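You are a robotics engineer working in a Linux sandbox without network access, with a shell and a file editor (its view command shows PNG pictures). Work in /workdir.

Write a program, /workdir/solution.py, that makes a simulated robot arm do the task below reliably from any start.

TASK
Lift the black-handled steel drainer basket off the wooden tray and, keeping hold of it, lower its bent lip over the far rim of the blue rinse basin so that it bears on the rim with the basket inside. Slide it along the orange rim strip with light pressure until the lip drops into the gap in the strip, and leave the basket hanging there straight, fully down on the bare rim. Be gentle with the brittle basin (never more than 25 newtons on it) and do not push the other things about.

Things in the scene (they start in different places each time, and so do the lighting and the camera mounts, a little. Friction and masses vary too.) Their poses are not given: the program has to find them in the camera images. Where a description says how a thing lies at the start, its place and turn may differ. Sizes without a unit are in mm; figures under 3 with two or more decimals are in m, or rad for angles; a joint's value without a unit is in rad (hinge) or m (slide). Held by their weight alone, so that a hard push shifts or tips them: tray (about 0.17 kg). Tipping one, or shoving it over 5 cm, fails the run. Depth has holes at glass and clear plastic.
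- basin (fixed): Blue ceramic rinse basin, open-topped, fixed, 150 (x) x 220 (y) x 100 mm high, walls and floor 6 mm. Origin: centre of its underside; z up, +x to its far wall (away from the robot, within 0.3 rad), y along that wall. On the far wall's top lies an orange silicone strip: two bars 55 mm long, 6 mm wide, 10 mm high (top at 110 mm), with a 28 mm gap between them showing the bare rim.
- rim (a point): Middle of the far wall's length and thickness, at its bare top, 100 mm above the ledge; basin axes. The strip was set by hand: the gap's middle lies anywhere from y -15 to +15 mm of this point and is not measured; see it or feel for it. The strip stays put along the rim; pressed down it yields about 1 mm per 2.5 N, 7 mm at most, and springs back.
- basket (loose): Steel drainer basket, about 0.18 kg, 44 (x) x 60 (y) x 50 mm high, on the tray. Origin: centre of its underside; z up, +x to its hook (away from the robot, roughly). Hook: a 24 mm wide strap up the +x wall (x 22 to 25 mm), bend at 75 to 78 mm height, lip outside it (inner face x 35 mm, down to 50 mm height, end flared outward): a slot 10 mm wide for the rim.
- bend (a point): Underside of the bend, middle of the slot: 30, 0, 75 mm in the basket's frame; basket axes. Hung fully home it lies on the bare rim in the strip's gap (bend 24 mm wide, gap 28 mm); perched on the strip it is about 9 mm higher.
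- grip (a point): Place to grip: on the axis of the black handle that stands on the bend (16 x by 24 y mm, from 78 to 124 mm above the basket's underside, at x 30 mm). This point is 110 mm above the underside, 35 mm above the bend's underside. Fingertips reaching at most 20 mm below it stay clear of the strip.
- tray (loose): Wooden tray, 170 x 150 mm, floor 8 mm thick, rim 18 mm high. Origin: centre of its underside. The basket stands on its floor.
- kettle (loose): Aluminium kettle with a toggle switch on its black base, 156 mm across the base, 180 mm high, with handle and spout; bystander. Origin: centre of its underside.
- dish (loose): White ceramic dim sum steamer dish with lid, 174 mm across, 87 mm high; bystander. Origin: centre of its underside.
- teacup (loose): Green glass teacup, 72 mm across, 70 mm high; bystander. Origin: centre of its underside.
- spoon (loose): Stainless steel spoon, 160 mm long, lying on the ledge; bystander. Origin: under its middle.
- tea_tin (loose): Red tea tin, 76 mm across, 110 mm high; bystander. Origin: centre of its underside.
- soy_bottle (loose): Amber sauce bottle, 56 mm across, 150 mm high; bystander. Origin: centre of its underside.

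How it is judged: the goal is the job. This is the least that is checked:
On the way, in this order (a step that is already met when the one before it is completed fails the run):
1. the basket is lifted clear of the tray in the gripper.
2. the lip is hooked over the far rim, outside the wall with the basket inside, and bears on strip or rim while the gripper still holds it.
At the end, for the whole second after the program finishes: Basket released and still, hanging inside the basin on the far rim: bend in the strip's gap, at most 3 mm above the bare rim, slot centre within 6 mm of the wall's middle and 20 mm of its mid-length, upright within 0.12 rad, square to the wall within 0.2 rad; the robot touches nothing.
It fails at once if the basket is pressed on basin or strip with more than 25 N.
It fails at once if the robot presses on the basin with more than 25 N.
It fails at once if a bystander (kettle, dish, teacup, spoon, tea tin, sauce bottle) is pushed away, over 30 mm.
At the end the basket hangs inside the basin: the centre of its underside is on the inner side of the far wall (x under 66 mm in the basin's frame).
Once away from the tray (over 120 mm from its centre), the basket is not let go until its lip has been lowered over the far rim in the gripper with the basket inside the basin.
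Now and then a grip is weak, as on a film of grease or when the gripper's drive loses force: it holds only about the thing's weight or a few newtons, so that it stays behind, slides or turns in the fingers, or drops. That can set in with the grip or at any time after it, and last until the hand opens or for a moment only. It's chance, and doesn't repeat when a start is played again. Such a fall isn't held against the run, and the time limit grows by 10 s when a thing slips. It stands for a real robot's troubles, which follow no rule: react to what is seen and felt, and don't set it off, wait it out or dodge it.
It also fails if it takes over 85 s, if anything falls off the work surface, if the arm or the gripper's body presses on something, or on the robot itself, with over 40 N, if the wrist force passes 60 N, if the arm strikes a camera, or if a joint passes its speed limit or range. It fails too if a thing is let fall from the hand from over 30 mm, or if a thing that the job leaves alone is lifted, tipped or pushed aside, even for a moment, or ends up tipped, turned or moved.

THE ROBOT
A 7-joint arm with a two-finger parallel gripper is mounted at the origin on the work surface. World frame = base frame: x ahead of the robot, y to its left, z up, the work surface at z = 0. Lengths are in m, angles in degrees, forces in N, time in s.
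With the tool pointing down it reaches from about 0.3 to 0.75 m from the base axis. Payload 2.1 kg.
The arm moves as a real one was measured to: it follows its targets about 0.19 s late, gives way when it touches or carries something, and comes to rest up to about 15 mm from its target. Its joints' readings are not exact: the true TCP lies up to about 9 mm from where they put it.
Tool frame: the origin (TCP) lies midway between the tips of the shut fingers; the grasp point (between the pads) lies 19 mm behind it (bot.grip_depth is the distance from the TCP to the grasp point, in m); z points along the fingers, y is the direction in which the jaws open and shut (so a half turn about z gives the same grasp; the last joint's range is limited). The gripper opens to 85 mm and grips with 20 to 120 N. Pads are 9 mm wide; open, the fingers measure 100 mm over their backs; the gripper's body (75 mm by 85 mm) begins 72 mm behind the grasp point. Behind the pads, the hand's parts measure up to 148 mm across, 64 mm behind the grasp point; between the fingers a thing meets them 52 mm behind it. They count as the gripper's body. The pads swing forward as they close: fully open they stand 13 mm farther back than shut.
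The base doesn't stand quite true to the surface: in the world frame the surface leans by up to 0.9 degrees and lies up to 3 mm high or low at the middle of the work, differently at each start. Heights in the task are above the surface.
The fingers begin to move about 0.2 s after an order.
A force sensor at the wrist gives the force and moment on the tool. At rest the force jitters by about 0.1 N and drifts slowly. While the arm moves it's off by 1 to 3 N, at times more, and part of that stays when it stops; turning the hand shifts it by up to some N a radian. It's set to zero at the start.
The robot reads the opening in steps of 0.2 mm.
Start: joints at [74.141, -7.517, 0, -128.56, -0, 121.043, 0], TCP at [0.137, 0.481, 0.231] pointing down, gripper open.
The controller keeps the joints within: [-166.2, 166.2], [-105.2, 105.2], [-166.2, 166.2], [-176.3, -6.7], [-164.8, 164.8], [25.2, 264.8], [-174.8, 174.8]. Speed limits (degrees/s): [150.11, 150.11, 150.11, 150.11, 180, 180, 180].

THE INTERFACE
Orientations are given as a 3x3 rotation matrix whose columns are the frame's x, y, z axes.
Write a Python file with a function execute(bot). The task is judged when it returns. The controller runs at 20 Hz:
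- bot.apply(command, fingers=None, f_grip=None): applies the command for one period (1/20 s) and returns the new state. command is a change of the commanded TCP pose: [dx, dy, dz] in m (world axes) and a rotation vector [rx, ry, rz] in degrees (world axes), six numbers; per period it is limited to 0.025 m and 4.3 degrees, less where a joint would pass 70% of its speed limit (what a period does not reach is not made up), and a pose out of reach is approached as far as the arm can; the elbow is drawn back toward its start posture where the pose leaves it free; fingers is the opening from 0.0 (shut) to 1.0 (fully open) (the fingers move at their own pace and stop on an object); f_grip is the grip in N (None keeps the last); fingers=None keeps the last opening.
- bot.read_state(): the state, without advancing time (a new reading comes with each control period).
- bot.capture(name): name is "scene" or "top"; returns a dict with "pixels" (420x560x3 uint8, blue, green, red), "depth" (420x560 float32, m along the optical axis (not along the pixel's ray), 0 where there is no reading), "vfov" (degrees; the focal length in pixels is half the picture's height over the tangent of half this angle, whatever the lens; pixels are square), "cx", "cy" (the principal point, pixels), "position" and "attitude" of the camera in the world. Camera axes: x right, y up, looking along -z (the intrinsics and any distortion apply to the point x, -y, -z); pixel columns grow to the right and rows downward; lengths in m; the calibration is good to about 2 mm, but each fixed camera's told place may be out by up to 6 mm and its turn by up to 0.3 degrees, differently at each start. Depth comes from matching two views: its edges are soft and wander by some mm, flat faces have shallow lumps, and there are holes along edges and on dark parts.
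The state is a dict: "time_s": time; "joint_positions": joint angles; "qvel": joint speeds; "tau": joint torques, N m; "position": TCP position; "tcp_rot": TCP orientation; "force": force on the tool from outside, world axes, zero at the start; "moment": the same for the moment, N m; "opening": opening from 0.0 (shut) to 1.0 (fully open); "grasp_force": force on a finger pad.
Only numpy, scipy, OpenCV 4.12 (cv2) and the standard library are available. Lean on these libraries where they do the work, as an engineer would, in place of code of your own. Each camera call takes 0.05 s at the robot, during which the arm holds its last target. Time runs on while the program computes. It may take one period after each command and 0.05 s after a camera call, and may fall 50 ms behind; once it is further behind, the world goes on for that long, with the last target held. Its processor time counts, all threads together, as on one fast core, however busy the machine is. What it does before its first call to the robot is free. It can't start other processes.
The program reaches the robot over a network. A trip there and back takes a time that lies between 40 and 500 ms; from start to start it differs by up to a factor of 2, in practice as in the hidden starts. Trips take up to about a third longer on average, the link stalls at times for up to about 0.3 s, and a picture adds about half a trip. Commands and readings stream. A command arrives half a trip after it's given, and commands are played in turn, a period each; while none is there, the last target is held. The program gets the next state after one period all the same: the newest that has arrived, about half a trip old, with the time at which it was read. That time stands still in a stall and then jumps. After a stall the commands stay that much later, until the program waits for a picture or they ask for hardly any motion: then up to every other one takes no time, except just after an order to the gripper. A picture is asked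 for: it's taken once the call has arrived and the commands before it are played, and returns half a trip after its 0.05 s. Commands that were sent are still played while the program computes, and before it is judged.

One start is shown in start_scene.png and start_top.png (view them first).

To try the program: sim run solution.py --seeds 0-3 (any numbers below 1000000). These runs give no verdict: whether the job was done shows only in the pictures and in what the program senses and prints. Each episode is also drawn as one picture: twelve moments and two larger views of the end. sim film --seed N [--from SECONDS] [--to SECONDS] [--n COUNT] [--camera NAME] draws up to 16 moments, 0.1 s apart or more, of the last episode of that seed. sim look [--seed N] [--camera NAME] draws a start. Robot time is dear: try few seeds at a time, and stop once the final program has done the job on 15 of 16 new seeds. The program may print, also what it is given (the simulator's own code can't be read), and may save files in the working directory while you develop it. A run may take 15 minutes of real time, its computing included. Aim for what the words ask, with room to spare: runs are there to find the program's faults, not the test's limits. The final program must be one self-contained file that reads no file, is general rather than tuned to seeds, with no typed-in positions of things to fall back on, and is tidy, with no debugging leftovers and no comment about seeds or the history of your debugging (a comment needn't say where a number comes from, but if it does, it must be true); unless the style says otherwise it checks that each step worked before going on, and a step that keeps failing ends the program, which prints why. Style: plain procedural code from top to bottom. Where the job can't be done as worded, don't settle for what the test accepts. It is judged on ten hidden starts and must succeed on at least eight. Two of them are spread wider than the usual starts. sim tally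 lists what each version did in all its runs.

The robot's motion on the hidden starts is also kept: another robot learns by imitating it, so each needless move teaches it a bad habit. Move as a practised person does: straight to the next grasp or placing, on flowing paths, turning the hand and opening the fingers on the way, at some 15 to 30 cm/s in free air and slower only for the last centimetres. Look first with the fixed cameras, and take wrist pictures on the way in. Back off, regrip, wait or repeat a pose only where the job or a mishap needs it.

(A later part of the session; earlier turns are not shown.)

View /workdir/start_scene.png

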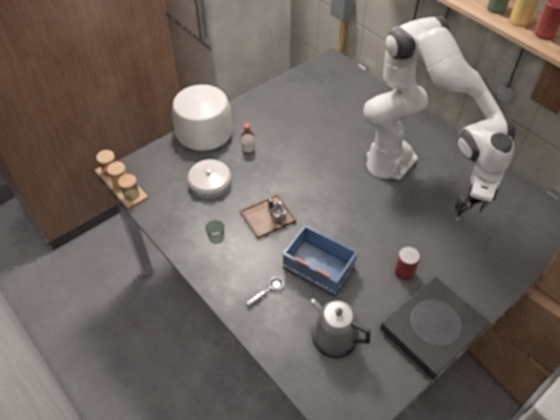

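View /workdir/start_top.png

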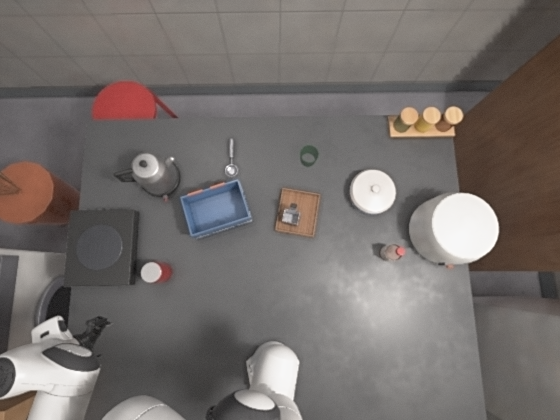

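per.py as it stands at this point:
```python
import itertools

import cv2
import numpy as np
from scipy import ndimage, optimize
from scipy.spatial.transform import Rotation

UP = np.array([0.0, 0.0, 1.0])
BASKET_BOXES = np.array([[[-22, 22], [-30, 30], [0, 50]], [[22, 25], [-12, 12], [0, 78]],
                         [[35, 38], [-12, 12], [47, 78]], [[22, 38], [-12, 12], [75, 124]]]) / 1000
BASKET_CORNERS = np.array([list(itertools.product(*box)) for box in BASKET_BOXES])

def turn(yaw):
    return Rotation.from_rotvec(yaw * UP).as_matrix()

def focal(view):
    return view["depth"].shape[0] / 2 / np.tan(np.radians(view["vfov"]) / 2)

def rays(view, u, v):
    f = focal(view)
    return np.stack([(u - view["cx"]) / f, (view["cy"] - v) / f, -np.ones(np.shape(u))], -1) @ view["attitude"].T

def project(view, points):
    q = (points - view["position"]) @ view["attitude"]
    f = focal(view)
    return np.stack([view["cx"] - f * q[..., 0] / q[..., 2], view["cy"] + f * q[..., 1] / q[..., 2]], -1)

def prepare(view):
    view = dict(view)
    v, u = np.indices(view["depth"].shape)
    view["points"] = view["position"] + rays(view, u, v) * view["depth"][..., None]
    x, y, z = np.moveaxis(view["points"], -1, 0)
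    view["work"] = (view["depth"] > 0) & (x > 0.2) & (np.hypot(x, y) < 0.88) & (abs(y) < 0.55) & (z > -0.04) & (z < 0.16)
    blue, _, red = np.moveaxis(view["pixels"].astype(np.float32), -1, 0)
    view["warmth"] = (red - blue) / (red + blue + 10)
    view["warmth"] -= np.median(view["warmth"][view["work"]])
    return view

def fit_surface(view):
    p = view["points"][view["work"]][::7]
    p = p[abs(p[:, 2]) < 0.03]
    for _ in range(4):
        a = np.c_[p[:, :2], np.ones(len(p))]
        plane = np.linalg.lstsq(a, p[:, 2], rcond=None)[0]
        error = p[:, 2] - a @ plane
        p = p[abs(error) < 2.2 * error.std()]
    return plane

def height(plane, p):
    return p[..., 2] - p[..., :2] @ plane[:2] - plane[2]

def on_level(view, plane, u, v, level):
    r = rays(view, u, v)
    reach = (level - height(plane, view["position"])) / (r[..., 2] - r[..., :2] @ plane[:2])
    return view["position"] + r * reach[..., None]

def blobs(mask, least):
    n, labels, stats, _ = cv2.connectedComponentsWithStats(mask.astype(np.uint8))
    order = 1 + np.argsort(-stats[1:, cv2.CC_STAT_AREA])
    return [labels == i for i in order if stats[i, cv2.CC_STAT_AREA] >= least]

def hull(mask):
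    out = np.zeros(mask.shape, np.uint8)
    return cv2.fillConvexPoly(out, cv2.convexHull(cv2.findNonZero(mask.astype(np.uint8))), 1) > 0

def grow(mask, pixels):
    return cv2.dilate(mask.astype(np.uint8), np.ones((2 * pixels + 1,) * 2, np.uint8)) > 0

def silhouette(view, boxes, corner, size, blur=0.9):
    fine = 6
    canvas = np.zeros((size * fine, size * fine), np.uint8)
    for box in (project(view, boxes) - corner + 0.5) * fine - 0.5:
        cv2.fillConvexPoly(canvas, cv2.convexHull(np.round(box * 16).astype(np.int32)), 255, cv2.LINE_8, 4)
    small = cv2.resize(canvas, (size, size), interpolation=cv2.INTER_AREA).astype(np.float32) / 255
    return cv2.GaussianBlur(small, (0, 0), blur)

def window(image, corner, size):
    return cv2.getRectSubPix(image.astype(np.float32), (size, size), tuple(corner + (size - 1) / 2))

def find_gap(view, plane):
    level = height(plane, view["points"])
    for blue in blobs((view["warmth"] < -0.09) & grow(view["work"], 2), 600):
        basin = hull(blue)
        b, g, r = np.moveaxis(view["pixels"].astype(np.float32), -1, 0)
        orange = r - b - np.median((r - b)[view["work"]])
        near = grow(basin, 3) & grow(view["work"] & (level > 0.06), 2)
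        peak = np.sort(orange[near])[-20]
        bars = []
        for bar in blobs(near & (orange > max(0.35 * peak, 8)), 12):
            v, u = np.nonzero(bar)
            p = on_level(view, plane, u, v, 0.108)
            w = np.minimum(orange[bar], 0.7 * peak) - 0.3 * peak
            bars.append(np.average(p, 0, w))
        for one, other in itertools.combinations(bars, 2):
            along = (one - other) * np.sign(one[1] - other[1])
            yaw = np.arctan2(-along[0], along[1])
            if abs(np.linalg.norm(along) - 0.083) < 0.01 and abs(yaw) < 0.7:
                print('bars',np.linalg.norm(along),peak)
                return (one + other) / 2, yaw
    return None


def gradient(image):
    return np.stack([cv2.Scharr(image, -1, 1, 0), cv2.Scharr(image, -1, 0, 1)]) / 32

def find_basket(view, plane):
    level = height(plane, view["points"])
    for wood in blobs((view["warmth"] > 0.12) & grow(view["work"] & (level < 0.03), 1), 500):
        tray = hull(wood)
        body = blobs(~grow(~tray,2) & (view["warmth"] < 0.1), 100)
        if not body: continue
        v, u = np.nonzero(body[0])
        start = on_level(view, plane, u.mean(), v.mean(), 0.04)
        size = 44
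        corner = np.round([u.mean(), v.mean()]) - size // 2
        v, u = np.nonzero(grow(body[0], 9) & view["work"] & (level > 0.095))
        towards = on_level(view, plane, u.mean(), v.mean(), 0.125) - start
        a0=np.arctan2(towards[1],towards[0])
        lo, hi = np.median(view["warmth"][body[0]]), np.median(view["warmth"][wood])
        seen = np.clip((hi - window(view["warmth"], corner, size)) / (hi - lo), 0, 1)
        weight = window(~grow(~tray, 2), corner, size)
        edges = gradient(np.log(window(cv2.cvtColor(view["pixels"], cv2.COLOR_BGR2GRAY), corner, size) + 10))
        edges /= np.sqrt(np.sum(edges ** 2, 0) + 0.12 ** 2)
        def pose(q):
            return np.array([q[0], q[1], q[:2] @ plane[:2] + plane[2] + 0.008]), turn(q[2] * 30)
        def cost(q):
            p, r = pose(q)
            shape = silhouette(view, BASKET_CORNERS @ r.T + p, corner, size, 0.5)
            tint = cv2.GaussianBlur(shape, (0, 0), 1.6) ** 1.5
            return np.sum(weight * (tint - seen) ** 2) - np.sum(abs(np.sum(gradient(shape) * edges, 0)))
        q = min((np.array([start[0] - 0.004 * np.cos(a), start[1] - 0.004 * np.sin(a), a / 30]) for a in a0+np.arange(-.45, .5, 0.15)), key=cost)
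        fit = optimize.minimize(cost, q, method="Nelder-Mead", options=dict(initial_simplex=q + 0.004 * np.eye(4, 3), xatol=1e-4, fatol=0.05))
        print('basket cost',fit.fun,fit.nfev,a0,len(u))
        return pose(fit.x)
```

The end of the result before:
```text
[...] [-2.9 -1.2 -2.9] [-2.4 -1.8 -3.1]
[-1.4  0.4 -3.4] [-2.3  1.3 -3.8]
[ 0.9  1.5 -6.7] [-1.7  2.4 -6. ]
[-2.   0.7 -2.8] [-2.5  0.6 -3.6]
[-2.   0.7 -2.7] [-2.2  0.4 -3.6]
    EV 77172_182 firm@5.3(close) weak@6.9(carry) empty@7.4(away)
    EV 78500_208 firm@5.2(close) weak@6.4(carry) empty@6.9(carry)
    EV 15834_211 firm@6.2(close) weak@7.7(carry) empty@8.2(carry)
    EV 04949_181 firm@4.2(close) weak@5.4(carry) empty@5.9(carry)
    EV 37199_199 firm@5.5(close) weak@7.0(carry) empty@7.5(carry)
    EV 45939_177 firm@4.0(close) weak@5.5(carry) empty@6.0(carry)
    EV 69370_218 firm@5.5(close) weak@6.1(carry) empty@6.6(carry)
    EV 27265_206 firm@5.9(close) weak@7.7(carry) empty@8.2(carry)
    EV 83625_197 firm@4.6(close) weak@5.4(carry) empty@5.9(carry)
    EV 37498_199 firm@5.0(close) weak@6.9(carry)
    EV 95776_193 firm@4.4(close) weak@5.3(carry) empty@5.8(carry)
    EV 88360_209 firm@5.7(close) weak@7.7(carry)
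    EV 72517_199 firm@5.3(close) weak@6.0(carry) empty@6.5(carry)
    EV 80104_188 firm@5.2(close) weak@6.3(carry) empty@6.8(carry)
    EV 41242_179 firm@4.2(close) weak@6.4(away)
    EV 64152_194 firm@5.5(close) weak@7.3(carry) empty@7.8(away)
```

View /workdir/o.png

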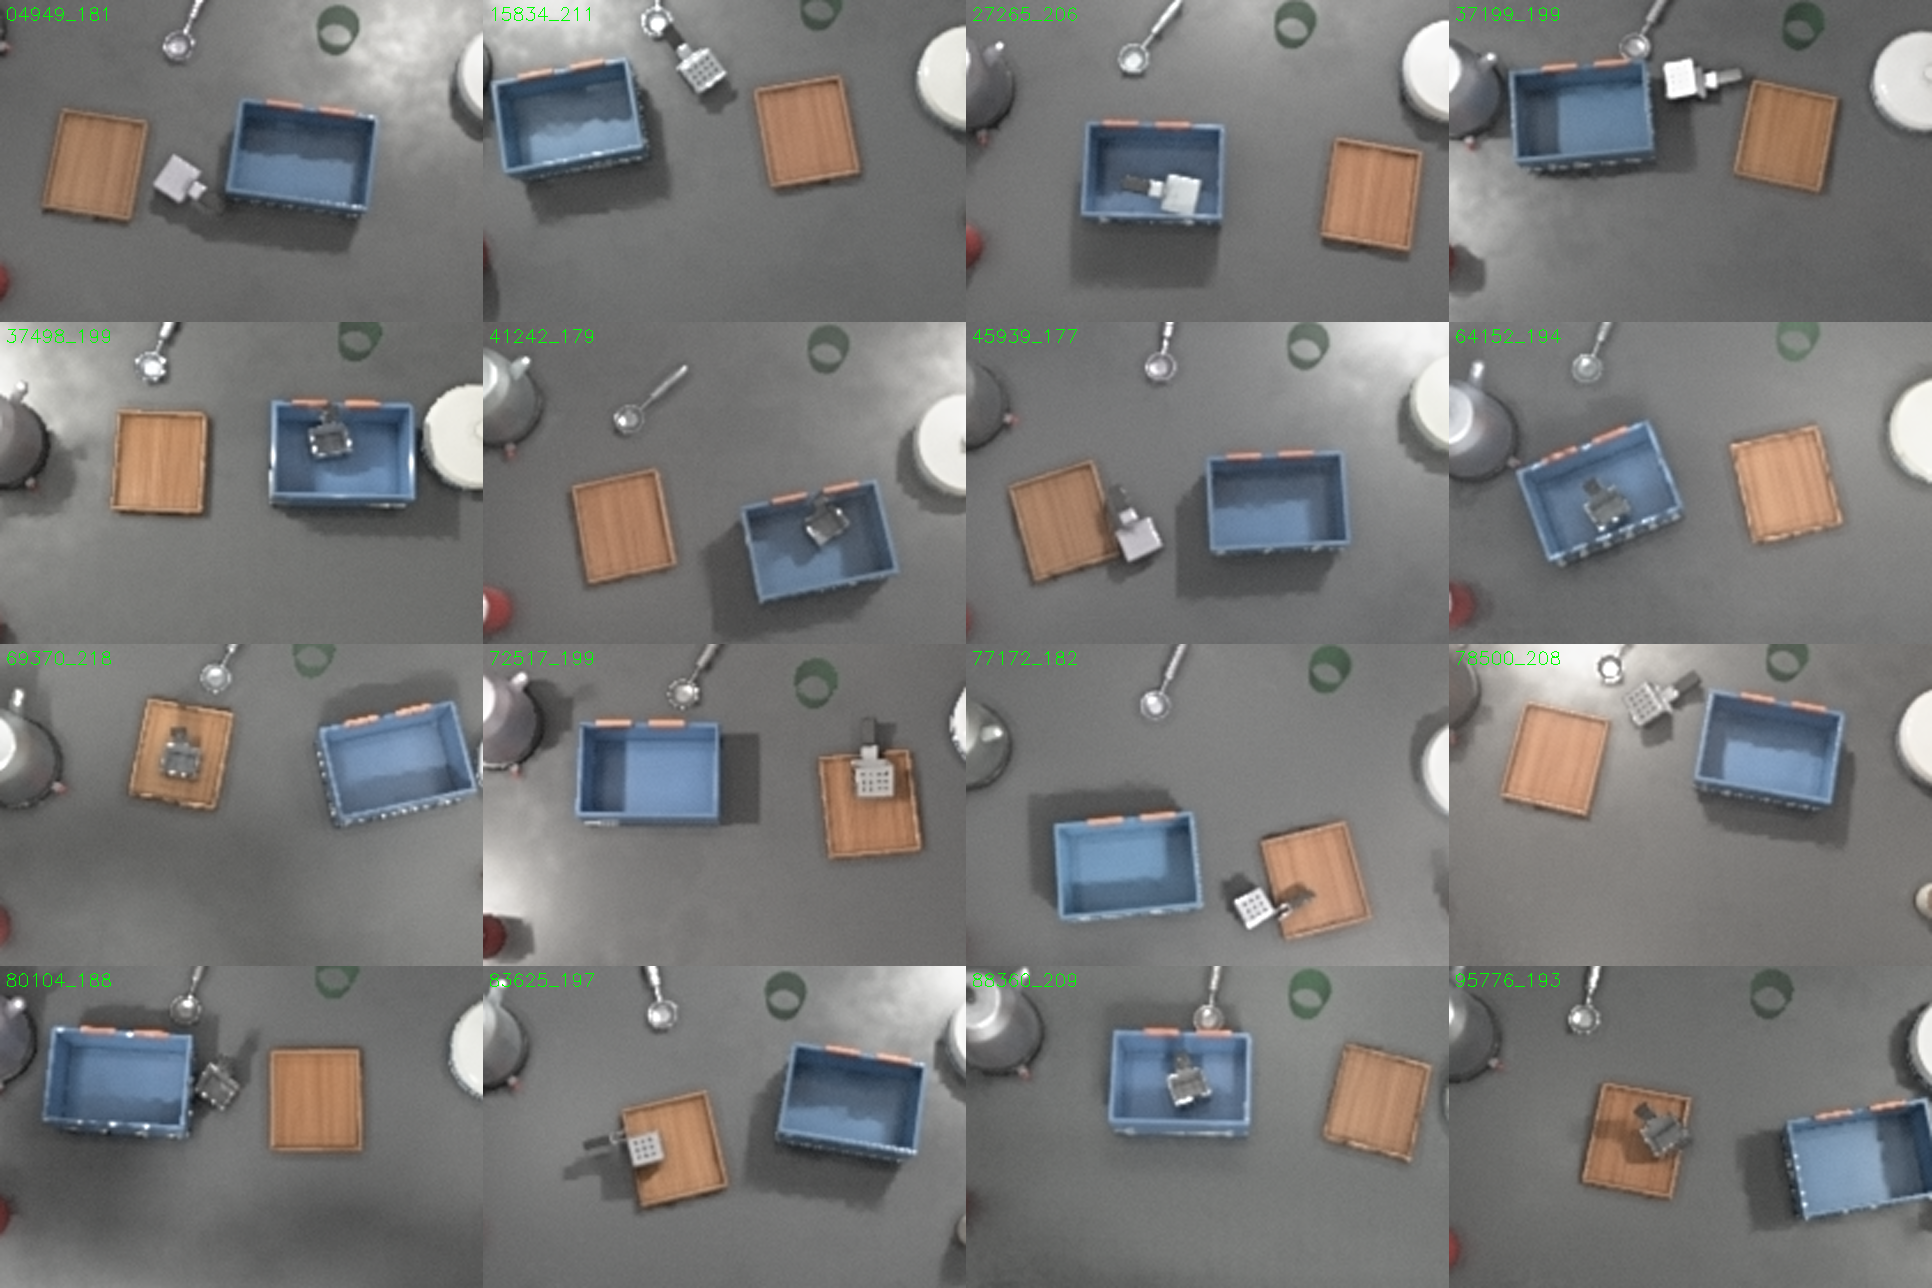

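```bash
cd /workdir; cat > solution.py <<'E'
"""Hang the drainer basket on the rinse basin's far rim, in the gap of the orange strip.

The top camera finds the basket and the strip; wall, strip and gap are then found by touch.
Units are m, rad, N and s. A step returns None if it worked and otherwise says what went wrong.
"""
import itertools

import cv2
import numpy as np
from scipy import ndimage, optimize
from scipy.spatial.transform import Rotation

DT = 0.05
UP = np.array([0.0, 0.0, 1.0])
ATTEMPTS = 4
LAST_START = 62.0       # no new attempt after this time

# The basket as boxes in its own frame: body, strap, lip, handle.
BASKET_BOXES = np.array([[[-22, 22], [-30, 30], [0, 50]], [[22, 25], [-12, 12], [0, 78]],
                         [[35, 38], [-12, 12], [47, 78]], [[22, 38], [-12, 12], [75, 124]]]) / 1000
BASKET_CORNERS = np.array([list(itertools.product(*box)) for box in BASKET_BOXES])
HANDLE_X = 0.030
HANDLE_TOP = 0.124
BEND = 0.075
TRAY_FLOOR = 0.008
RIM = 0.100
STRIP = 0.010           # height of the strip above the rim
BAR_SPACING = 0.083     # between the middles of the strip's two bars

TIP = 0.089             # fingertips above the basket's underside
GRIP = 70.0
OPEN = 0.55
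SAG = 0.006             # how far the loaded arm hangs below its target
TRAVEL = 0.23           # height of the empty hand between places
CAP_BACK = 0.363        # the dark round cap on top of the wrist, behind the TCP
CAP_RADIUS = 0.032
CAP_BIAS = np.array([0.0035, -0.0015, 0.0])     # its mean apparent offset from the fingertips

WALL_FORCE = 1.0        # strap against the inside of the wall
STRIP_FORCE = 4.0       # bend on the strip, the basket's weight included
STOP_FORCE = 5.0        # bend against the far end of the gap


# ---------------------------------------------------------------- pictures

def turn(yaw):
    return Rotation.from_rotvec(yaw * UP).as_matrix()


def focal(view):
    return view["depth"].shape[0] / 2 / np.tan(np.radians(view["vfov"]) / 2)


def rays(view, u, v):
    f = focal(view)
    local = np.stack([(u - view["cx"]) / f, (view["cy"] - v) / f, -np.ones(np.shape(u))], -1)
    return local @ view["attitude"].T


def project(view, points):
    x, y, z = np.moveaxis((points - view["position"]) @ view["attitude"], -1, 0)
    return np.stack([view["cx"] - focal(view) * x / z, view["cy"] + focal(view) * y / z], -1)


def height(plane, points):
    """Height above the work surface z = a x + b y + c."""
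    return points[..., 2] - points[..., :2] @ plane[:2] - plane[2]


def on_level(view, u, v, level):
    """Where the rays of pixels pass a given height above the surface."""
    ray, plane = rays(view, u, v), view["plane"]
    reach = (level - height(plane, view["position"])) / (ray[..., 2] - ray[..., :2] @ plane[:2])
    return view["position"] + ray * reach[..., None]


def blur(image, sigma):
    return cv2.GaussianBlur(image.astype(np.float32), (0, 0), sigma)


def grey(view):
    return cv2.cvtColor(view["pixels"], cv2.COLOR_BGR2GRAY).astype(np.float32)


def warmth(view):
    """Positive on wood and orange, negative on blue, near zero on grey."""
    blue, _, red = cv2.split(view["pixels"].astype(np.float32))
    return (red - blue) / (red + blue + 10)


def gradient(image):
    return np.stack([cv2.Scharr(image, -1, 1, 0), cv2.Scharr(image, -1, 0, 1)]) / 32


def grow(mask, pixels):
    return cv2.dilate(mask.astype(np.uint8), np.ones((2 * pixels + 1,) * 2, np.uint8)) > 0


def hull(mask):
    outline = cv2.convexHull(cv2.findNonZero(mask.astype(np.uint8)))
    return cv2.fillConvexPoly(np.zeros(mask.shape, np.uint8), outline, 1) > 0


def blobs(mask, least):
    """Masks of the connected parts with at least so many pixels, largest first."""
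    _, labels, stats, _ = cv2.connectedComponentsWithStats(mask.astype(np.uint8))
    areas = stats[:, cv2.CC_STAT_AREA]
    return [labels == i for i in 1 + np.argsort(-areas[1:]) if areas[i] >= least]


def look(bot):
    """A top picture with the surface's plane and each pixel's height and warmth."""
    view = dict(bot.capture("top"))
    v, u = np.indices(view["depth"].shape)
    points = view["position"] + rays(view, u, v) * view["depth"][..., None]
    x, y, z = np.moveaxis(points, -1, 0)
    valid = view["depth"] > 0
    work = valid & (x > 0.2) & (np.hypot(x, y) < 0.9) & (z > -0.04) & (z < 0.18)
    surface = points[work & (z < 0.03)][::7]
    for _ in range(4):
        plane = np.linalg.lstsq(np.c_[surface[:, :2], np.ones(len(surface))], surface[:, 2], rcond=None)[0]
        error = height(plane, surface)
        surface = surface[abs(error) < 2.2 * error.std()]
    tint = warmth(view)
    view.update(plane=plane, work=grow(work, 2), warmth=tint - np.median(tint[work]),
                level=blur(height(plane, points) * valid, 0.8) / (blur(valid, 0.8) + 1e-6))
    # The surface is close to z = 0 in the middle of the reach, so most of its height there is the camera's error.
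    view["z_error"] = 0.7 * (plane @ [0.52, 0.0, 1.0])
    return view


def find_gap(view):
    """The bare rim in the middle of the strip's gap, and the basin's yaw."""
    blue, _, red = cv2.split(view["pixels"].astype(np.float32))
    orange = red - blue - np.median((red - blue)[view["work"]])
    for basin in blobs(grow((view["warmth"] < -0.08) & view["work"], 1), 500):
        walls = grow(hull(basin), 3) & grow(view["level"] > 0.06, 2)
        if walls.sum() < 100:
            continue
        peak = max(np.sort(orange[walls])[-20], 20)
        bars = []
        for bar in blobs(walls & (orange > 0.35 * peak), 12):
            v, u = np.nonzero(bar)
            weights = np.minimum(orange[bar], 0.7 * peak) - 0.3 * peak
            bars.append(np.average(on_level(view, u, v, RIM + 0.8 * STRIP), 0, weights))
        for one, other in itertools.combinations(bars, 2):
            along = (one - other) * np.sign(one[1] - other[1])
            yaw = np.arctan2(-along[0], along[1])
            if abs(np.linalg.norm(along) - BAR_SPACING) < 0.012 and abs(yaw) < 0.8:
                return (one + other) / 2 - 0.8 * STRIP * UP, yaw
    return None


def without_basket(view):
    """Warmth and height of the scene with the basket painted out of the tray."""
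    for wood in blobs((view["warmth"] > 0.11) & view["work"] & (view["level"] < 0.03), 400):
        tray = hull(wood)
        tall = [b for b in blobs(grow(tray, 12) & (view["level"] > 0.03), 20) if tray[b].mean() > 0.4]
        if tall:
            basket = grow(np.any(tall, 0), 2)
            return dict(warmth=np.where(tray, np.median(view["warmth"][wood]), view["warmth"]),
                        level=np.where(basket, TRAY_FLOOR, view["level"]))
    return None


def silhouette(view, boxes, corner, size):
    """The boxes as the camera would see them, in a square window of its picture."""
    fine = 6
    canvas = np.zeros((size * fine, size * fine), np.uint8)
    for box in (project(view, boxes) - corner + 0.5) * fine - 0.5:
        cv2.fillConvexPoly(canvas, cv2.convexHull(np.round(box * 16).astype(np.int32)), 255, cv2.LINE_8, 4)
    return blur(cv2.resize(canvas, (size, size), interpolation=cv2.INTER_AREA), 0.5) / 255


def fit_basket(view, empty, pixel, floor, yaws):
    """Fit the upright basket's outline around the pixel of its handle; gives the handle's foot and the yaw."""
    size = 60
    corner = np.round(pixel) - size // 2
    now, before, rise, light = [
        cv2.getRectSubPix(image.astype(np.float32), (size, size), tuple(corner + (size - 1) / 2))
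        for image in (view["warmth"], empty["warmth"], view["level"] - empty["level"], grey(view))]
    # Steel shows by its lack of colour against tray and basin, and by its height elsewhere.
    coloured = ~grow(abs(before) < 0.09, 1)
    cover = np.clip(np.where(coloured, 1 - now / np.where(coloured, before, 1), rise / 0.035), 0, 1)
    edges = gradient(np.log(light + 10))
    edges /= np.sqrt(np.sum(edges ** 2, 0) + 0.12 ** 2)
    start = on_level(view, *pixel, floor + HANDLE_TOP) - HANDLE_TOP * UP

    def misfit(q):
        boxes = (BASKET_CORNERS - [HANDLE_X, 0, 0]) @ turn(q[2]).T + start + [q[0], q[1], 0]
        shape = silhouette(view, boxes, corner, size)
        return np.sum((blur(shape, 1.6) ** 1.5 - cover) ** 2) - np.sum(abs(np.sum(gradient(shape) * edges, 0)))

    q = min((np.array([0.0, 0.0, yaw]) for yaw in yaws), key=misfit)
    simplex = q + np.eye(4, 3) * [0.004, 0.004, 0.15]
    q = optimize.minimize(misfit, q, method="Nelder-Mead",
                          options=dict(initial_simplex=simplex, xatol=0.004, fatol=0.05)).x
    return start + [q[0], q[1], 0], q[2]


def find_basket(view, empty, gap, basin_yaw):
    """The standing or hanging basket: the point of its underside's plane below the handle, and its yaw."""
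    level = view["level"]
    new = level - cv2.dilate(empty["level"].astype(np.float32), np.ones((3, 3), np.uint8)) > 0.015
    found = blobs(new & view["work"] & (level > 0.1) & ~grow((level > 0.18) | (empty["level"] > 0.125), 4), 6)
    if not found:
        return None
    peak = level[found[0]].max()
    v, u = np.nonzero(found[0] & (level > peak - 0.02))
    pixel = np.array([u.mean(), v.mean()])
    x, y, _ = (on_level(view, *pixel, peak) - gap) @ turn(basin_yaw)
    if abs(x) < 0.015 and abs(y) < 0.1 and peak > 0.139:
        return fit_basket(view, empty, pixel, RIM + STRIP / 2 - BEND, [basin_yaw])
    floor = TRAY_FLOOR if abs(empty["warmth"][grow(found[0], 8)]).mean() > 0.07 else 0.0
    return fit_basket(view, empty, pixel, floor, np.arange(-np.pi, np.pi, 0.2))


def hand_offset(view, state):
    """Horizontal offset from the hand as the joints place it to the hand as the top camera sees it."""
    light = grey(view)
    angles = np.linspace(0, 2 * np.pi, 60, endpoint=False)
    ring = np.c_[np.cos(angles), np.sin(angles)] @ state["tcp_rot"][:, :2].T
    cap = state["position"] - CAP_BACK * state["tcp_rot"][:, 2]
    offset = np.zeros(3)
    for pitch, n in ((0.0015, 13), (0.0003, 5)):
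        trials = offset + pitch * np.mgrid[-n:n + 1, -n:n + 1, :1].reshape(3, -1).T
        inner, outer = [ndimage.map_coordinates(light, project(view, cap + trials[:, None] + ring * r).T[::-1], order=1)
                        for r in (CAP_RADIUS - 0.002, CAP_RADIUS + 0.002)]
        contrast = np.tanh((outer - inner) / 80).mean(0)
        offset = trials[contrast.argmax()]
    return offset - CAP_BIAS if contrast.max() > 0.3 else None


def handle_seen(view, gap):
    """Whether the scene picture shows the black handle above the gap, where the blue basin would show otherwise."""
    u, v = np.round(project(view, gap + 0.03 * UP)).astype(int)
    red = blur(view["pixels"][..., 2], 1.0)[v - 5:v + 6, u - 5:u + 6]
    blue = blur(view["pixels"][..., 0], 1.0)[v - 5:v + 6, u - 5:u + 6]
    return bool(np.any((blue < 95) & (red < 95) & (blue - red < 12)))


# ---------------------------------------------------------------- motion

def step(arm, goal=None, yaw=None, **gripper):
    """One control period towards a new target; the hand always points down."""
    goal = arm["goal"] if goal is None else goal
    yaw = arm["yaw"] if yaw is None else yaw
    state = arm["bot"].apply(np.r_[goal - arm["goal"], 0, 0, np.degrees(yaw - arm["yaw"])], **gripper)
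    arm.update(goal=goal, yaw=yaw, fresh=state["time_s"] > arm["state"]["time_s"], state=state)
    return state


def creep(arm, velocity):
    """One period at a velocity; while the link stalls the target is held, so the arm never pushes on blind."""
    step(arm, arm["goal"] + velocity * DT)
    for _ in range(20):
        if arm["fresh"]:
            break
        step(arm)
    return arm["state"]


def route(arm, points, yaw=None, speed=0.28, turning=(0.0, 0.9)):
    """Targets, one a period, through the points with rounded corners; the hand turns over a share of the way."""
    points = [arm["goal"], *points]
    line = [points[0]]
    for before, corner, after in zip(points, points[1:], points[2:]):
        a, b = [(p - corner) * min(0.5, 0.07 / (np.linalg.norm(p - corner) + 1e-9)) for p in (before, after)]
        line += [corner + a * (1 - t) ** 2 + b * t ** 2 for t in np.linspace(0, 1, 12)]
    line = np.array(line + [points[-1]])
    arc = np.r_[0, np.cumsum(np.linalg.norm(np.diff(line, axis=0), axis=1) + 1e-9)]
    spin = 0.0 if yaw is None else yaw - arm["yaw"]
    if spin:
        speed = np.clip(0.85 * arc[-1] * (turning[1] - turning[0]) / abs(spin), 0.01, speed)
    targets, done, pace = [], 0.0, 0.0
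    while done < arc[-1]:
        pace = min(speed, pace + 0.7 * DT, np.sqrt(0.01 ** 2 + 0.8 * (arc[-1] - done)))
        done = min(done + pace * DT, arc[-1])
        t = np.interp(done / arc[-1], turning, (0, 1))
        targets.append((np.array([np.interp(done, arc, c) for c in line.T]), arm["yaw"] + spin * t * t * (3 - 2 * t)))
    return targets


def at_height(point, z):
    return np.array([point[0], point[1], z])


def holding(state):
    return 0.1 < state["opening"] < 0.35


def felt(state, zero, axes):
    """Forces on the basket: from the wall, along it and upward. The wrist's moments show the first two best."""
    moment = (state["moment"] - zero["moment"]) @ axes
    return moment[1] / 0.31, moment[0] / 0.27, state["force"][2] - zero["force"][2]


def yielding(excess, gain=0.0025):
    """Speed that works off an error in a contact force."""
    return np.clip(gain * excess, -0.025, 0.025)


# ---------------------------------------------------------------- steps of the job

def survey(bot):
    """Find the gap and the basket; gives the record of the job that the later steps work from."""
    for _ in range(3):
        view = look(bot)
        rim, empty = find_gap(view), without_basket(view)
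        basket = find_basket(view, empty, *rim) if rim and empty else None
        if basket:
            return dict(gap=rim[0], basin_yaw=rim[1], axes=turn(rim[1]), empty=empty, basket=basket, home=basket,
                        offset=view["z_error"] * UP, view=view)
    return None


def reach_handle(arm, job):
    """Bring the open fingers down around the handle, one on the hook's side and one on the basket's."""
    foot, yaw = job["basket"]
    axes = turn(yaw)
    bearing = np.arctan2(foot[1], foot[0])
    yaw = bearing + (yaw - bearing + np.pi) % (2 * np.pi) - np.pi
    job["flip"] = -np.pi if yaw - bearing > 1.35 else 0.0       # keeps the last joint within its range
    # If a wall of the basin lies under a finger, the tips stay above it.
    fingers = at_height(foot, job["gap"][2]) + np.outer(np.linspace(-0.036, 0.036, 20), axes[:, 0])
    u, v = np.round(project(job["view"], fingers)).astype(int).T
    walled = job["basket"] is not job["home"] and job["empty"]["level"][v, u].max() > 0.06
    grasp = at_height(foot, max(foot[2] + TIP, job["gap"][2] + STRIP + 0.006 if walled else 0.0))

    hover = at_height(foot, foot[2] + HANDLE_TOP + 0.028) - job["offset"]
    for target in route(arm, [at_height(hover, TRAVEL), hover], yaw + job["flip"]):
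        step(arm, *target, fingers=OPEN)
    for _ in range(3):
        step(arm)
    view = arm["bot"].capture("top")
    free = arm["bot"].read_state()
    offset = hand_offset(view, free)
    if offset is None:
        print("The wrist was not made out from above; reaching without that correction.")
    else:
        job["offset"] = at_height(offset, job["offset"][2])

    grasp = grasp - job["offset"]
    for target in route(arm, [at_height(grasp, (grasp[2] + hover[2]) / 2 + 0.005), grasp], speed=0.12):
        if step(arm, *target)["force"][2] - free["force"][2] > 8:
            return "the fingers met something on the way down"
    for tick in range(40):
        error = grasp - arm["state"]["position"]
        if np.all(abs(error @ axes) < [0.007, 0.004, 0.008]):
            return None
        if creep(arm, 1.5 * error * (tick > 6))["force"][2] - free["force"][2] > 8:
            break
    return "the fingers did not get around the handle"


def grip_handle(arm, job):
    """Close on the handle and note where it sits in the fingers."""
    for _ in range(24):
        state = step(arm, fingers=0.0, f_grip=GRIP)
        if state["grasp_force"] > 0.8 * GRIP and state["opening"] < 0.22:
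            break
    foot, yaw = job["basket"]
    _, job["aside"], job["tip"] = (state["position"] + job["offset"] - foot) @ turn(yaw)
    if not holding(state):
        return "the fingers missed the handle"
    if state["opening"] > 0.22:
        return "the handle is askew in the fingers"
    return None


def from_seat(state, job):
    """The held bend's place relative to where it should end, in the basin's axes."""
    return (state["position"] + job["offset"] - job["gap"]) @ job["axes"] - [0, job["aside"], job["tip"] - BEND]


def carry(arm, job):
    """Lift the basket and bring it into the basin short of the far wall, with the lip higher than the strip."""
    start, axes, gap = arm["goal"], job["axes"], job["gap"] - job["offset"]
    job["side"] = np.copysign(1, (start - gap) @ axes[:, 1])
    entry = gap + axes @ [-0.018, 0.018 * job["side"] + job["aside"], job["tip"] - 0.018 + SAG]
    top = gap[2] + job["tip"] + 0.045 + SAG
    way = [at_height(start, top), at_height(entry - 0.01 * axes[:, 0], top), entry]
    for target in route(arm, way, job["basin_yaw"] + job["flip"], turning=(0.2, 0.85)):
        state = step(arm, *target)
        if not holding(state):
            return "the basket slipped out of the fingers"
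        over_tray = np.linalg.norm((state["position"] - job["home"][0])[:2]) < 0.03
        if over_tray and state["grasp_force"] < 0.4 * GRIP:
            return "the grip went weak"
    return None


def touch_wall(arm, job):
    """Move out until the strap meets the inside of the far wall, which puts the slot over the rim."""
    axes, level = job["axes"], BEND - 0.018
    for _ in range(2):
        readings = []
        for tick in range(100):
            rise = 1.5 * (level - from_seat(arm["state"], job)[2]) * (tick > 6)
            state = creep(arm, axes @ [0.025, 0, np.clip(rise, -0.01, 0.01)])
            readings.append(state)
            out = from_seat(state, job)[0]
            if not holding(state):
                return "the basket slipped out of the fingers"
            if out > 0.02:
                return "the far wall was not felt"
            if tick > 7:
                job["zero"] = {k: np.median([r[k] for r in readings[4:-2]], 0) for k in ("force", "moment")}
                if felt(state, job["zero"], axes)[0] > 0.8 * WALL_FORCE:
                    break
        else:
            return "the far wall was not reached"
        if out > -0.008:
            return None
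        # So early a touch is the lip's: the basket has slid down in the fingers and must go in higher.
        level += 0.018
        for target in route(arm, [arm["goal"] + axes @ [-0.025, 0, 0.018]], speed=0.1):
            step(arm, *target)
    return "the lip did not pass over the strip"


def lower_lip(arm, job):
    """Run the strap down the wall until the bend bears on the strip."""
    axes = job["axes"]
    state = step(arm, arm["goal"] - 0.005 * axes[:, 0])         # takes back the target's lead over the arm
    start, pressed = from_seat(state, job)[2], 0
    for _ in range(140):
        wall, _, up = felt(state, job["zero"], axes)
        z = from_seat(state, job)[2]
        speed = np.interp(z - STRIP, (0.008, 0.022), (0.014, 0.045))
        pressed = pressed + 1 if up > 2.2 else 0
        if not holding(state):
            return "the basket slipped out of the fingers"
        if up > 5 or pressed >= (2 if z < STRIP + 0.008 else 4):
            step(arm, arm["goal"] + 0.3 * (speed - 0.014) * UP)
            return None if start - z > 0.027 else "the lip caught on top of the strip"
        if z < -0.012:
            break
        state = creep(arm, axes @ [yielding(WALL_FORCE - wall), 0, -speed])
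    return "the bend did not come to bear"


def slide_home(arm, job):
    """Slide along the strip until the bend drops into the gap and meets its end, then seat it on the rim."""
    axes, side, state = job["axes"], job["side"], arm["state"]
    perch = from_seat(state, job)[2]
    for _ in range(140):
        wall, along, up = felt(state, job["zero"], axes)
        _, y, z = from_seat(state, job)
        if not holding(state) or z < perch - STRIP - 0.005:
            return "the handle slid in the fingers"
        if y * side < -0.022:
            return "the bend did not catch in the gap"
        if along * side > (STOP_FORCE if z < perch - 0.003 else 1.6 * STOP_FORCE):
            break
        state = creep(arm, axes @ [yielding(WALL_FORCE - wall), -0.016 * side, yielding(up - STRIP_FORCE)])
    else:
        return "the basket did not slide"

    heights = []
    for _ in range(60):
        wall, along, up = felt(state, job["zero"], axes)
        heights.append(from_seat(state, job)[2])
        drop = perch - heights[-1]
        if drop > STRIP + 0.005:
            return "the handle slid in the fingers"
        if len(heights) > 4 and heights[-5] - heights[-1] < 0.0003 and up > 3 and abs(along) < 2:
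            return None if drop > 0.6 * STRIP else "the bend stopped above the bare rim"
        state = creep(arm, axes @ [yielding(WALL_FORCE - wall), yielding(along, 0.005), yielding(up - STRIP_FORCE - 1)])
    return "the bend did not settle on the rim"


def open_fingers(arm):
    for _ in range(30):
        if step(arm, fingers=OPEN)["opening"] > 0.35:
            return


def withdraw(arm, job):
    """Let go and rise until the fingers are clear of a handle on the rim."""
    open_fingers(arm)
    here = arm["state"]["position"]
    clear = at_height(here, max(job["gap"][2] + 0.11, arm["goal"][2]))
    for target in route(arm, [at_height(here, min(arm["goal"][2] + 0.02, clear[2])), clear], speed=0.22):
        step(arm, *target)


def put_back(arm, job):
    """Stand the basket on its place on the tray and open the fingers around the handle for a fresh grip."""
    foot, yaw = job["basket"] = job["home"]
    place = foot - job["offset"] + turn(yaw) @ [0, job["aside"], job["tip"]]
    way = [at_height(place, min(place[2] + 0.045, arm["goal"][2]))]
    if np.linalg.norm((arm["goal"] - place)[:2]) > 0.02:
        top = job["gap"][2] + job["tip"] + 0.05
        way = [at_height(arm["goal"], top), at_height(place, top), place + 0.045 * UP]
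    for target in route(arm, way, yaw + job["flip"], turning=(0.2, 0.85)):
        if not holding(step(arm, *target)):
            return "the basket slipped out of the fingers"
    loads = []
    for _ in range(80):
        state = creep(arm, -0.035 * UP)
        loads.append(state["force"][2])
        if not holding(state):
            return "the basket slipped out of the fingers"
        if len(loads) > 6 and (state["position"][2] < place[2] + 0.002 or loads[-1] - np.median(loads) > 3):
            break
    step(arm, arm["goal"] + 0.007 * UP)
    open_fingers(arm)
    for target in route(arm, [foot - job["offset"] + TIP * UP], speed=0.1):
        step(arm, *target)
    return None


def look_again(arm, job):
    """Swing the empty hand out of the top camera's way and find the basket anew."""
    bearing = np.copysign(0.95, arm["goal"][1])
    aside = turn(bearing) @ [0.4, 0, TRAVEL + 0.02]
    for target in route(arm, [aside], bearing / 2 - 0.3):
        step(arm, *target, fingers=OPEN)
    for _ in range(3):
        job["basket"] = find_basket(look(arm["bot"]), job["empty"], job["gap"], job["basin_yaw"])
        if job["basket"]:
            return None
    return "no upright basket is in sight; it has probably tipped over"


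def execute(bot):
    state = bot.read_state()
    jaws = state["tcp_rot"][:, 1]
    arm = dict(bot=bot, state=state, goal=state["position"], yaw=np.arctan2(jaws[1], jaws[0]))
    job = survey(bot)
    if job is None:
        print("Stopped: the basin's strip and the basket on its tray were not both found.")
        return

    at_handle = False
    for attempt in range(1, ATTEMPTS + 1):
        trouble = None if at_handle else reach_handle(arm, job)
        trouble = trouble or grip_handle(arm, job) or carry(arm, job) or touch_wall(arm, job) or lower_lip(arm, job)
        if trouble:
            at_handle = holding(arm["state"]) and put_back(arm, job) is None
        else:
            at_handle = False
            trouble = slide_home(arm, job)
        if not at_handle:
            withdraw(arm, job)
        if not trouble and not handle_seen(bot.capture("scene"), job["gap"]):
            trouble = "the handle is not to be seen on the rim"
        if not trouble:
            print("The basket hangs in the strip's gap.")
            return

        print(f"Attempt {attempt}: {trouble}.")
        if attempt == ATTEMPTS or arm["state"]["time_s"] > LAST_START:
            print("Stopped: no attempts or time left.")
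            return
        trouble = None if at_handle else look_again(arm, job)
        if trouble:
            print(f"Stopped: {trouble}.")
            return
E
cat > t.py <<'E'
from solution import *
import pickle,glob,types,time
def B(v): return types.SimpleNamespace(capture=lambda n:v)
def tile(c,b,ctr,txt):
    co=np.round(project(c,ctr if b is None else b[0]+.05*UP)).astype(int)-30
    im=cv2.resize(c['pixels'][co[1]:co[1]+60,co[0]:co[0]+60],None,fx=4,fy=4,interpolation=cv2.INTER_CUBIC)
    if b:
        for x in (project(c,(BASKET_CORNERS[[0,3]]-[.03,0,0])@turn(b[1]).T+b[0])-co+.5)*4-.5: cv2.polylines(im,[cv2.convexHull(x.round().astype('i4'))],True,(0,255,0))
    cv2.putText(im,txt,(3,14),0,.5,(0,255,255));return im
def sheet(T):
    while len(T)%8:T.append(T[0]*0)
    cv2.imwrite('o.png',np.vstack([np.hstack(T[j:j+8]) for j in range(0,len(T),8)]))
if __name__=='__main__':
  T=[];U=[]
  for f in sorted(glob.glob('d/drop/*'))+sorted(glob.glob('d/v1/*')):
    o=pickle.load(open(f,'rb'));t=time.process_time();j=survey(B(o['V'][0][1]));t=time.process_time()-t
    T.append(tile(j['view'],j['basket'],j['gap'],f[-13:-8]));b=None
    if 'drop' in f:
        c=look(B(o['V'][-2][1]));b=find_basket(c,j['empty'],j['gap'],j['basin_yaw']);U.append(tile(c,b,j['gap'],f[-13:-8]))
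    view=o['V'][-1][1];u, v = np.round(project(view, j['gap'] + 0.03 * UP)).astype(int)
    P=blur(view['pixels'],1)[v-5:v+6,u-5:u+6];m=P.max(2)<95
    print(f,round(t,2),b,handle_seen(view,j['gap']),P.max(2).min().round(),(P[...,0]-P[...,2])[m].min().round() if m.any() else None,(m&(P[...,0]-P[...,2]<12)).sum())
  sheet(T+U)
E
python3 t.py
```

View /workdir/o.png

```text
d/drop/r_04949_181.pkl 0.06 None True 64.0 -14.0 19
d/drop/r_15834_211.pkl 0.05 None False 112.0 None 0
d/drop/r_27265_206.pkl 0.06 None True 68.0 -11.0 20
d/drop/r_37199_199.pkl 0.05 None False 94.0 22.0 0
d/drop/r_37498_199.pkl 0.05 (array([ 0.64383049, -0.13273082,  0.01057062]), np.float64(0.24576167269435695)) True 60.0 -21.0 20
d/drop/r_41242_179.pkl 0.05 (array([ 0.50980566, -0.13364081, -0.00155424]), np.float64(0.49021088840099625)) True 51.0 -13.0 63
d/drop/r_45939_177.pkl 0.05 None True 87.0 -4.0 3
d/drop/r_64152_194.pkl 0.05 (array([0.52739936, 0.15746993, 0.01281531]), np.float64(0.5844018364261379)) False 83.0 15.0 0
d/drop/r_69370_218.pkl 0.06 (array([0.62832982, 0.11690881, 0.00275207]), np.float64(-0.12458010707213993)) False 75.0 19.0 0
d/drop/r_72517_199.pkl 0.05 None True 80.0 -3.0 4
d/drop/r_77172_182.pkl 0.05 None True 89.0 7.0 1
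d/drop/r_78500_208.pkl 0.05 None True 86.0 2.0 3
d/drop/r_80104_188.pkl 0.06 (array([0.61186688, 0.03751729, 0.00266911]), np.float64(-0.5796326216977148)) True 71.0 -11.0 11
d/drop/r_83625_197.pkl 0.05 None True 69.0 -12.0 27
d/drop/r_88360_209.pkl 0.06 (array([0.65128979, 0.07179967, 0.01272796]), np.float64(0.40942417871010817)) True 85.0 -4.0 7
d/drop/r_95776_193.pkl 0.05 (array([0.52344725, 0.07758138, 0.00265115]), np.float64(0.7726648454864946)) True 62.0 -9.0 15
d/v1/r_07610_318.pkl 0.05 None True 63.0 -17.0 59
d/v1/r_10445_306.pkl 0.05 None True 72.0 -14.0 62
d/v1/r_12935_276.pkl 0.05 None True 60.0 -18.0 74
d/v1/r_15949_299.pkl 0.05 None True 41.0 -12.0 63
d/v1/r_18898_268.pkl 0.05 None True 62.0 -15.0 79
d/v1/r_24033_331.pkl 0.05 None True 52.0 -17.0 54
d/v1/r_33039_301.pkl 0.05 None True 49.0 -14.0 70
d/v1/r_41409_301.pkl 0.05 None True 49.0 -18.0 81
d/v1/r_43593_298.pkl 0.05 None True 57.0 -18.0 103
d/v1/r_49072_286.pkl 0.05 None True 46.0 -19.0 35
d/v1/r_71620_285.pkl 0.05 None True 36.0 -17.0 53
d/v1/r_78753_283.pkl 0.05 None True 64.0 -15.0 46
d/v1/r_88177_299.pkl 0.05 None True 44.0 -15.0 57
d/v1/r_95353_282.pkl 0.05 None True 37.0 -18.0 45
d/v1/r_96703_290.pkl 0.05 None True 61.0 -16.0 74
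d/v1/r_99075_310.pkl 0.05 None True 69.0 -18.0 36
```

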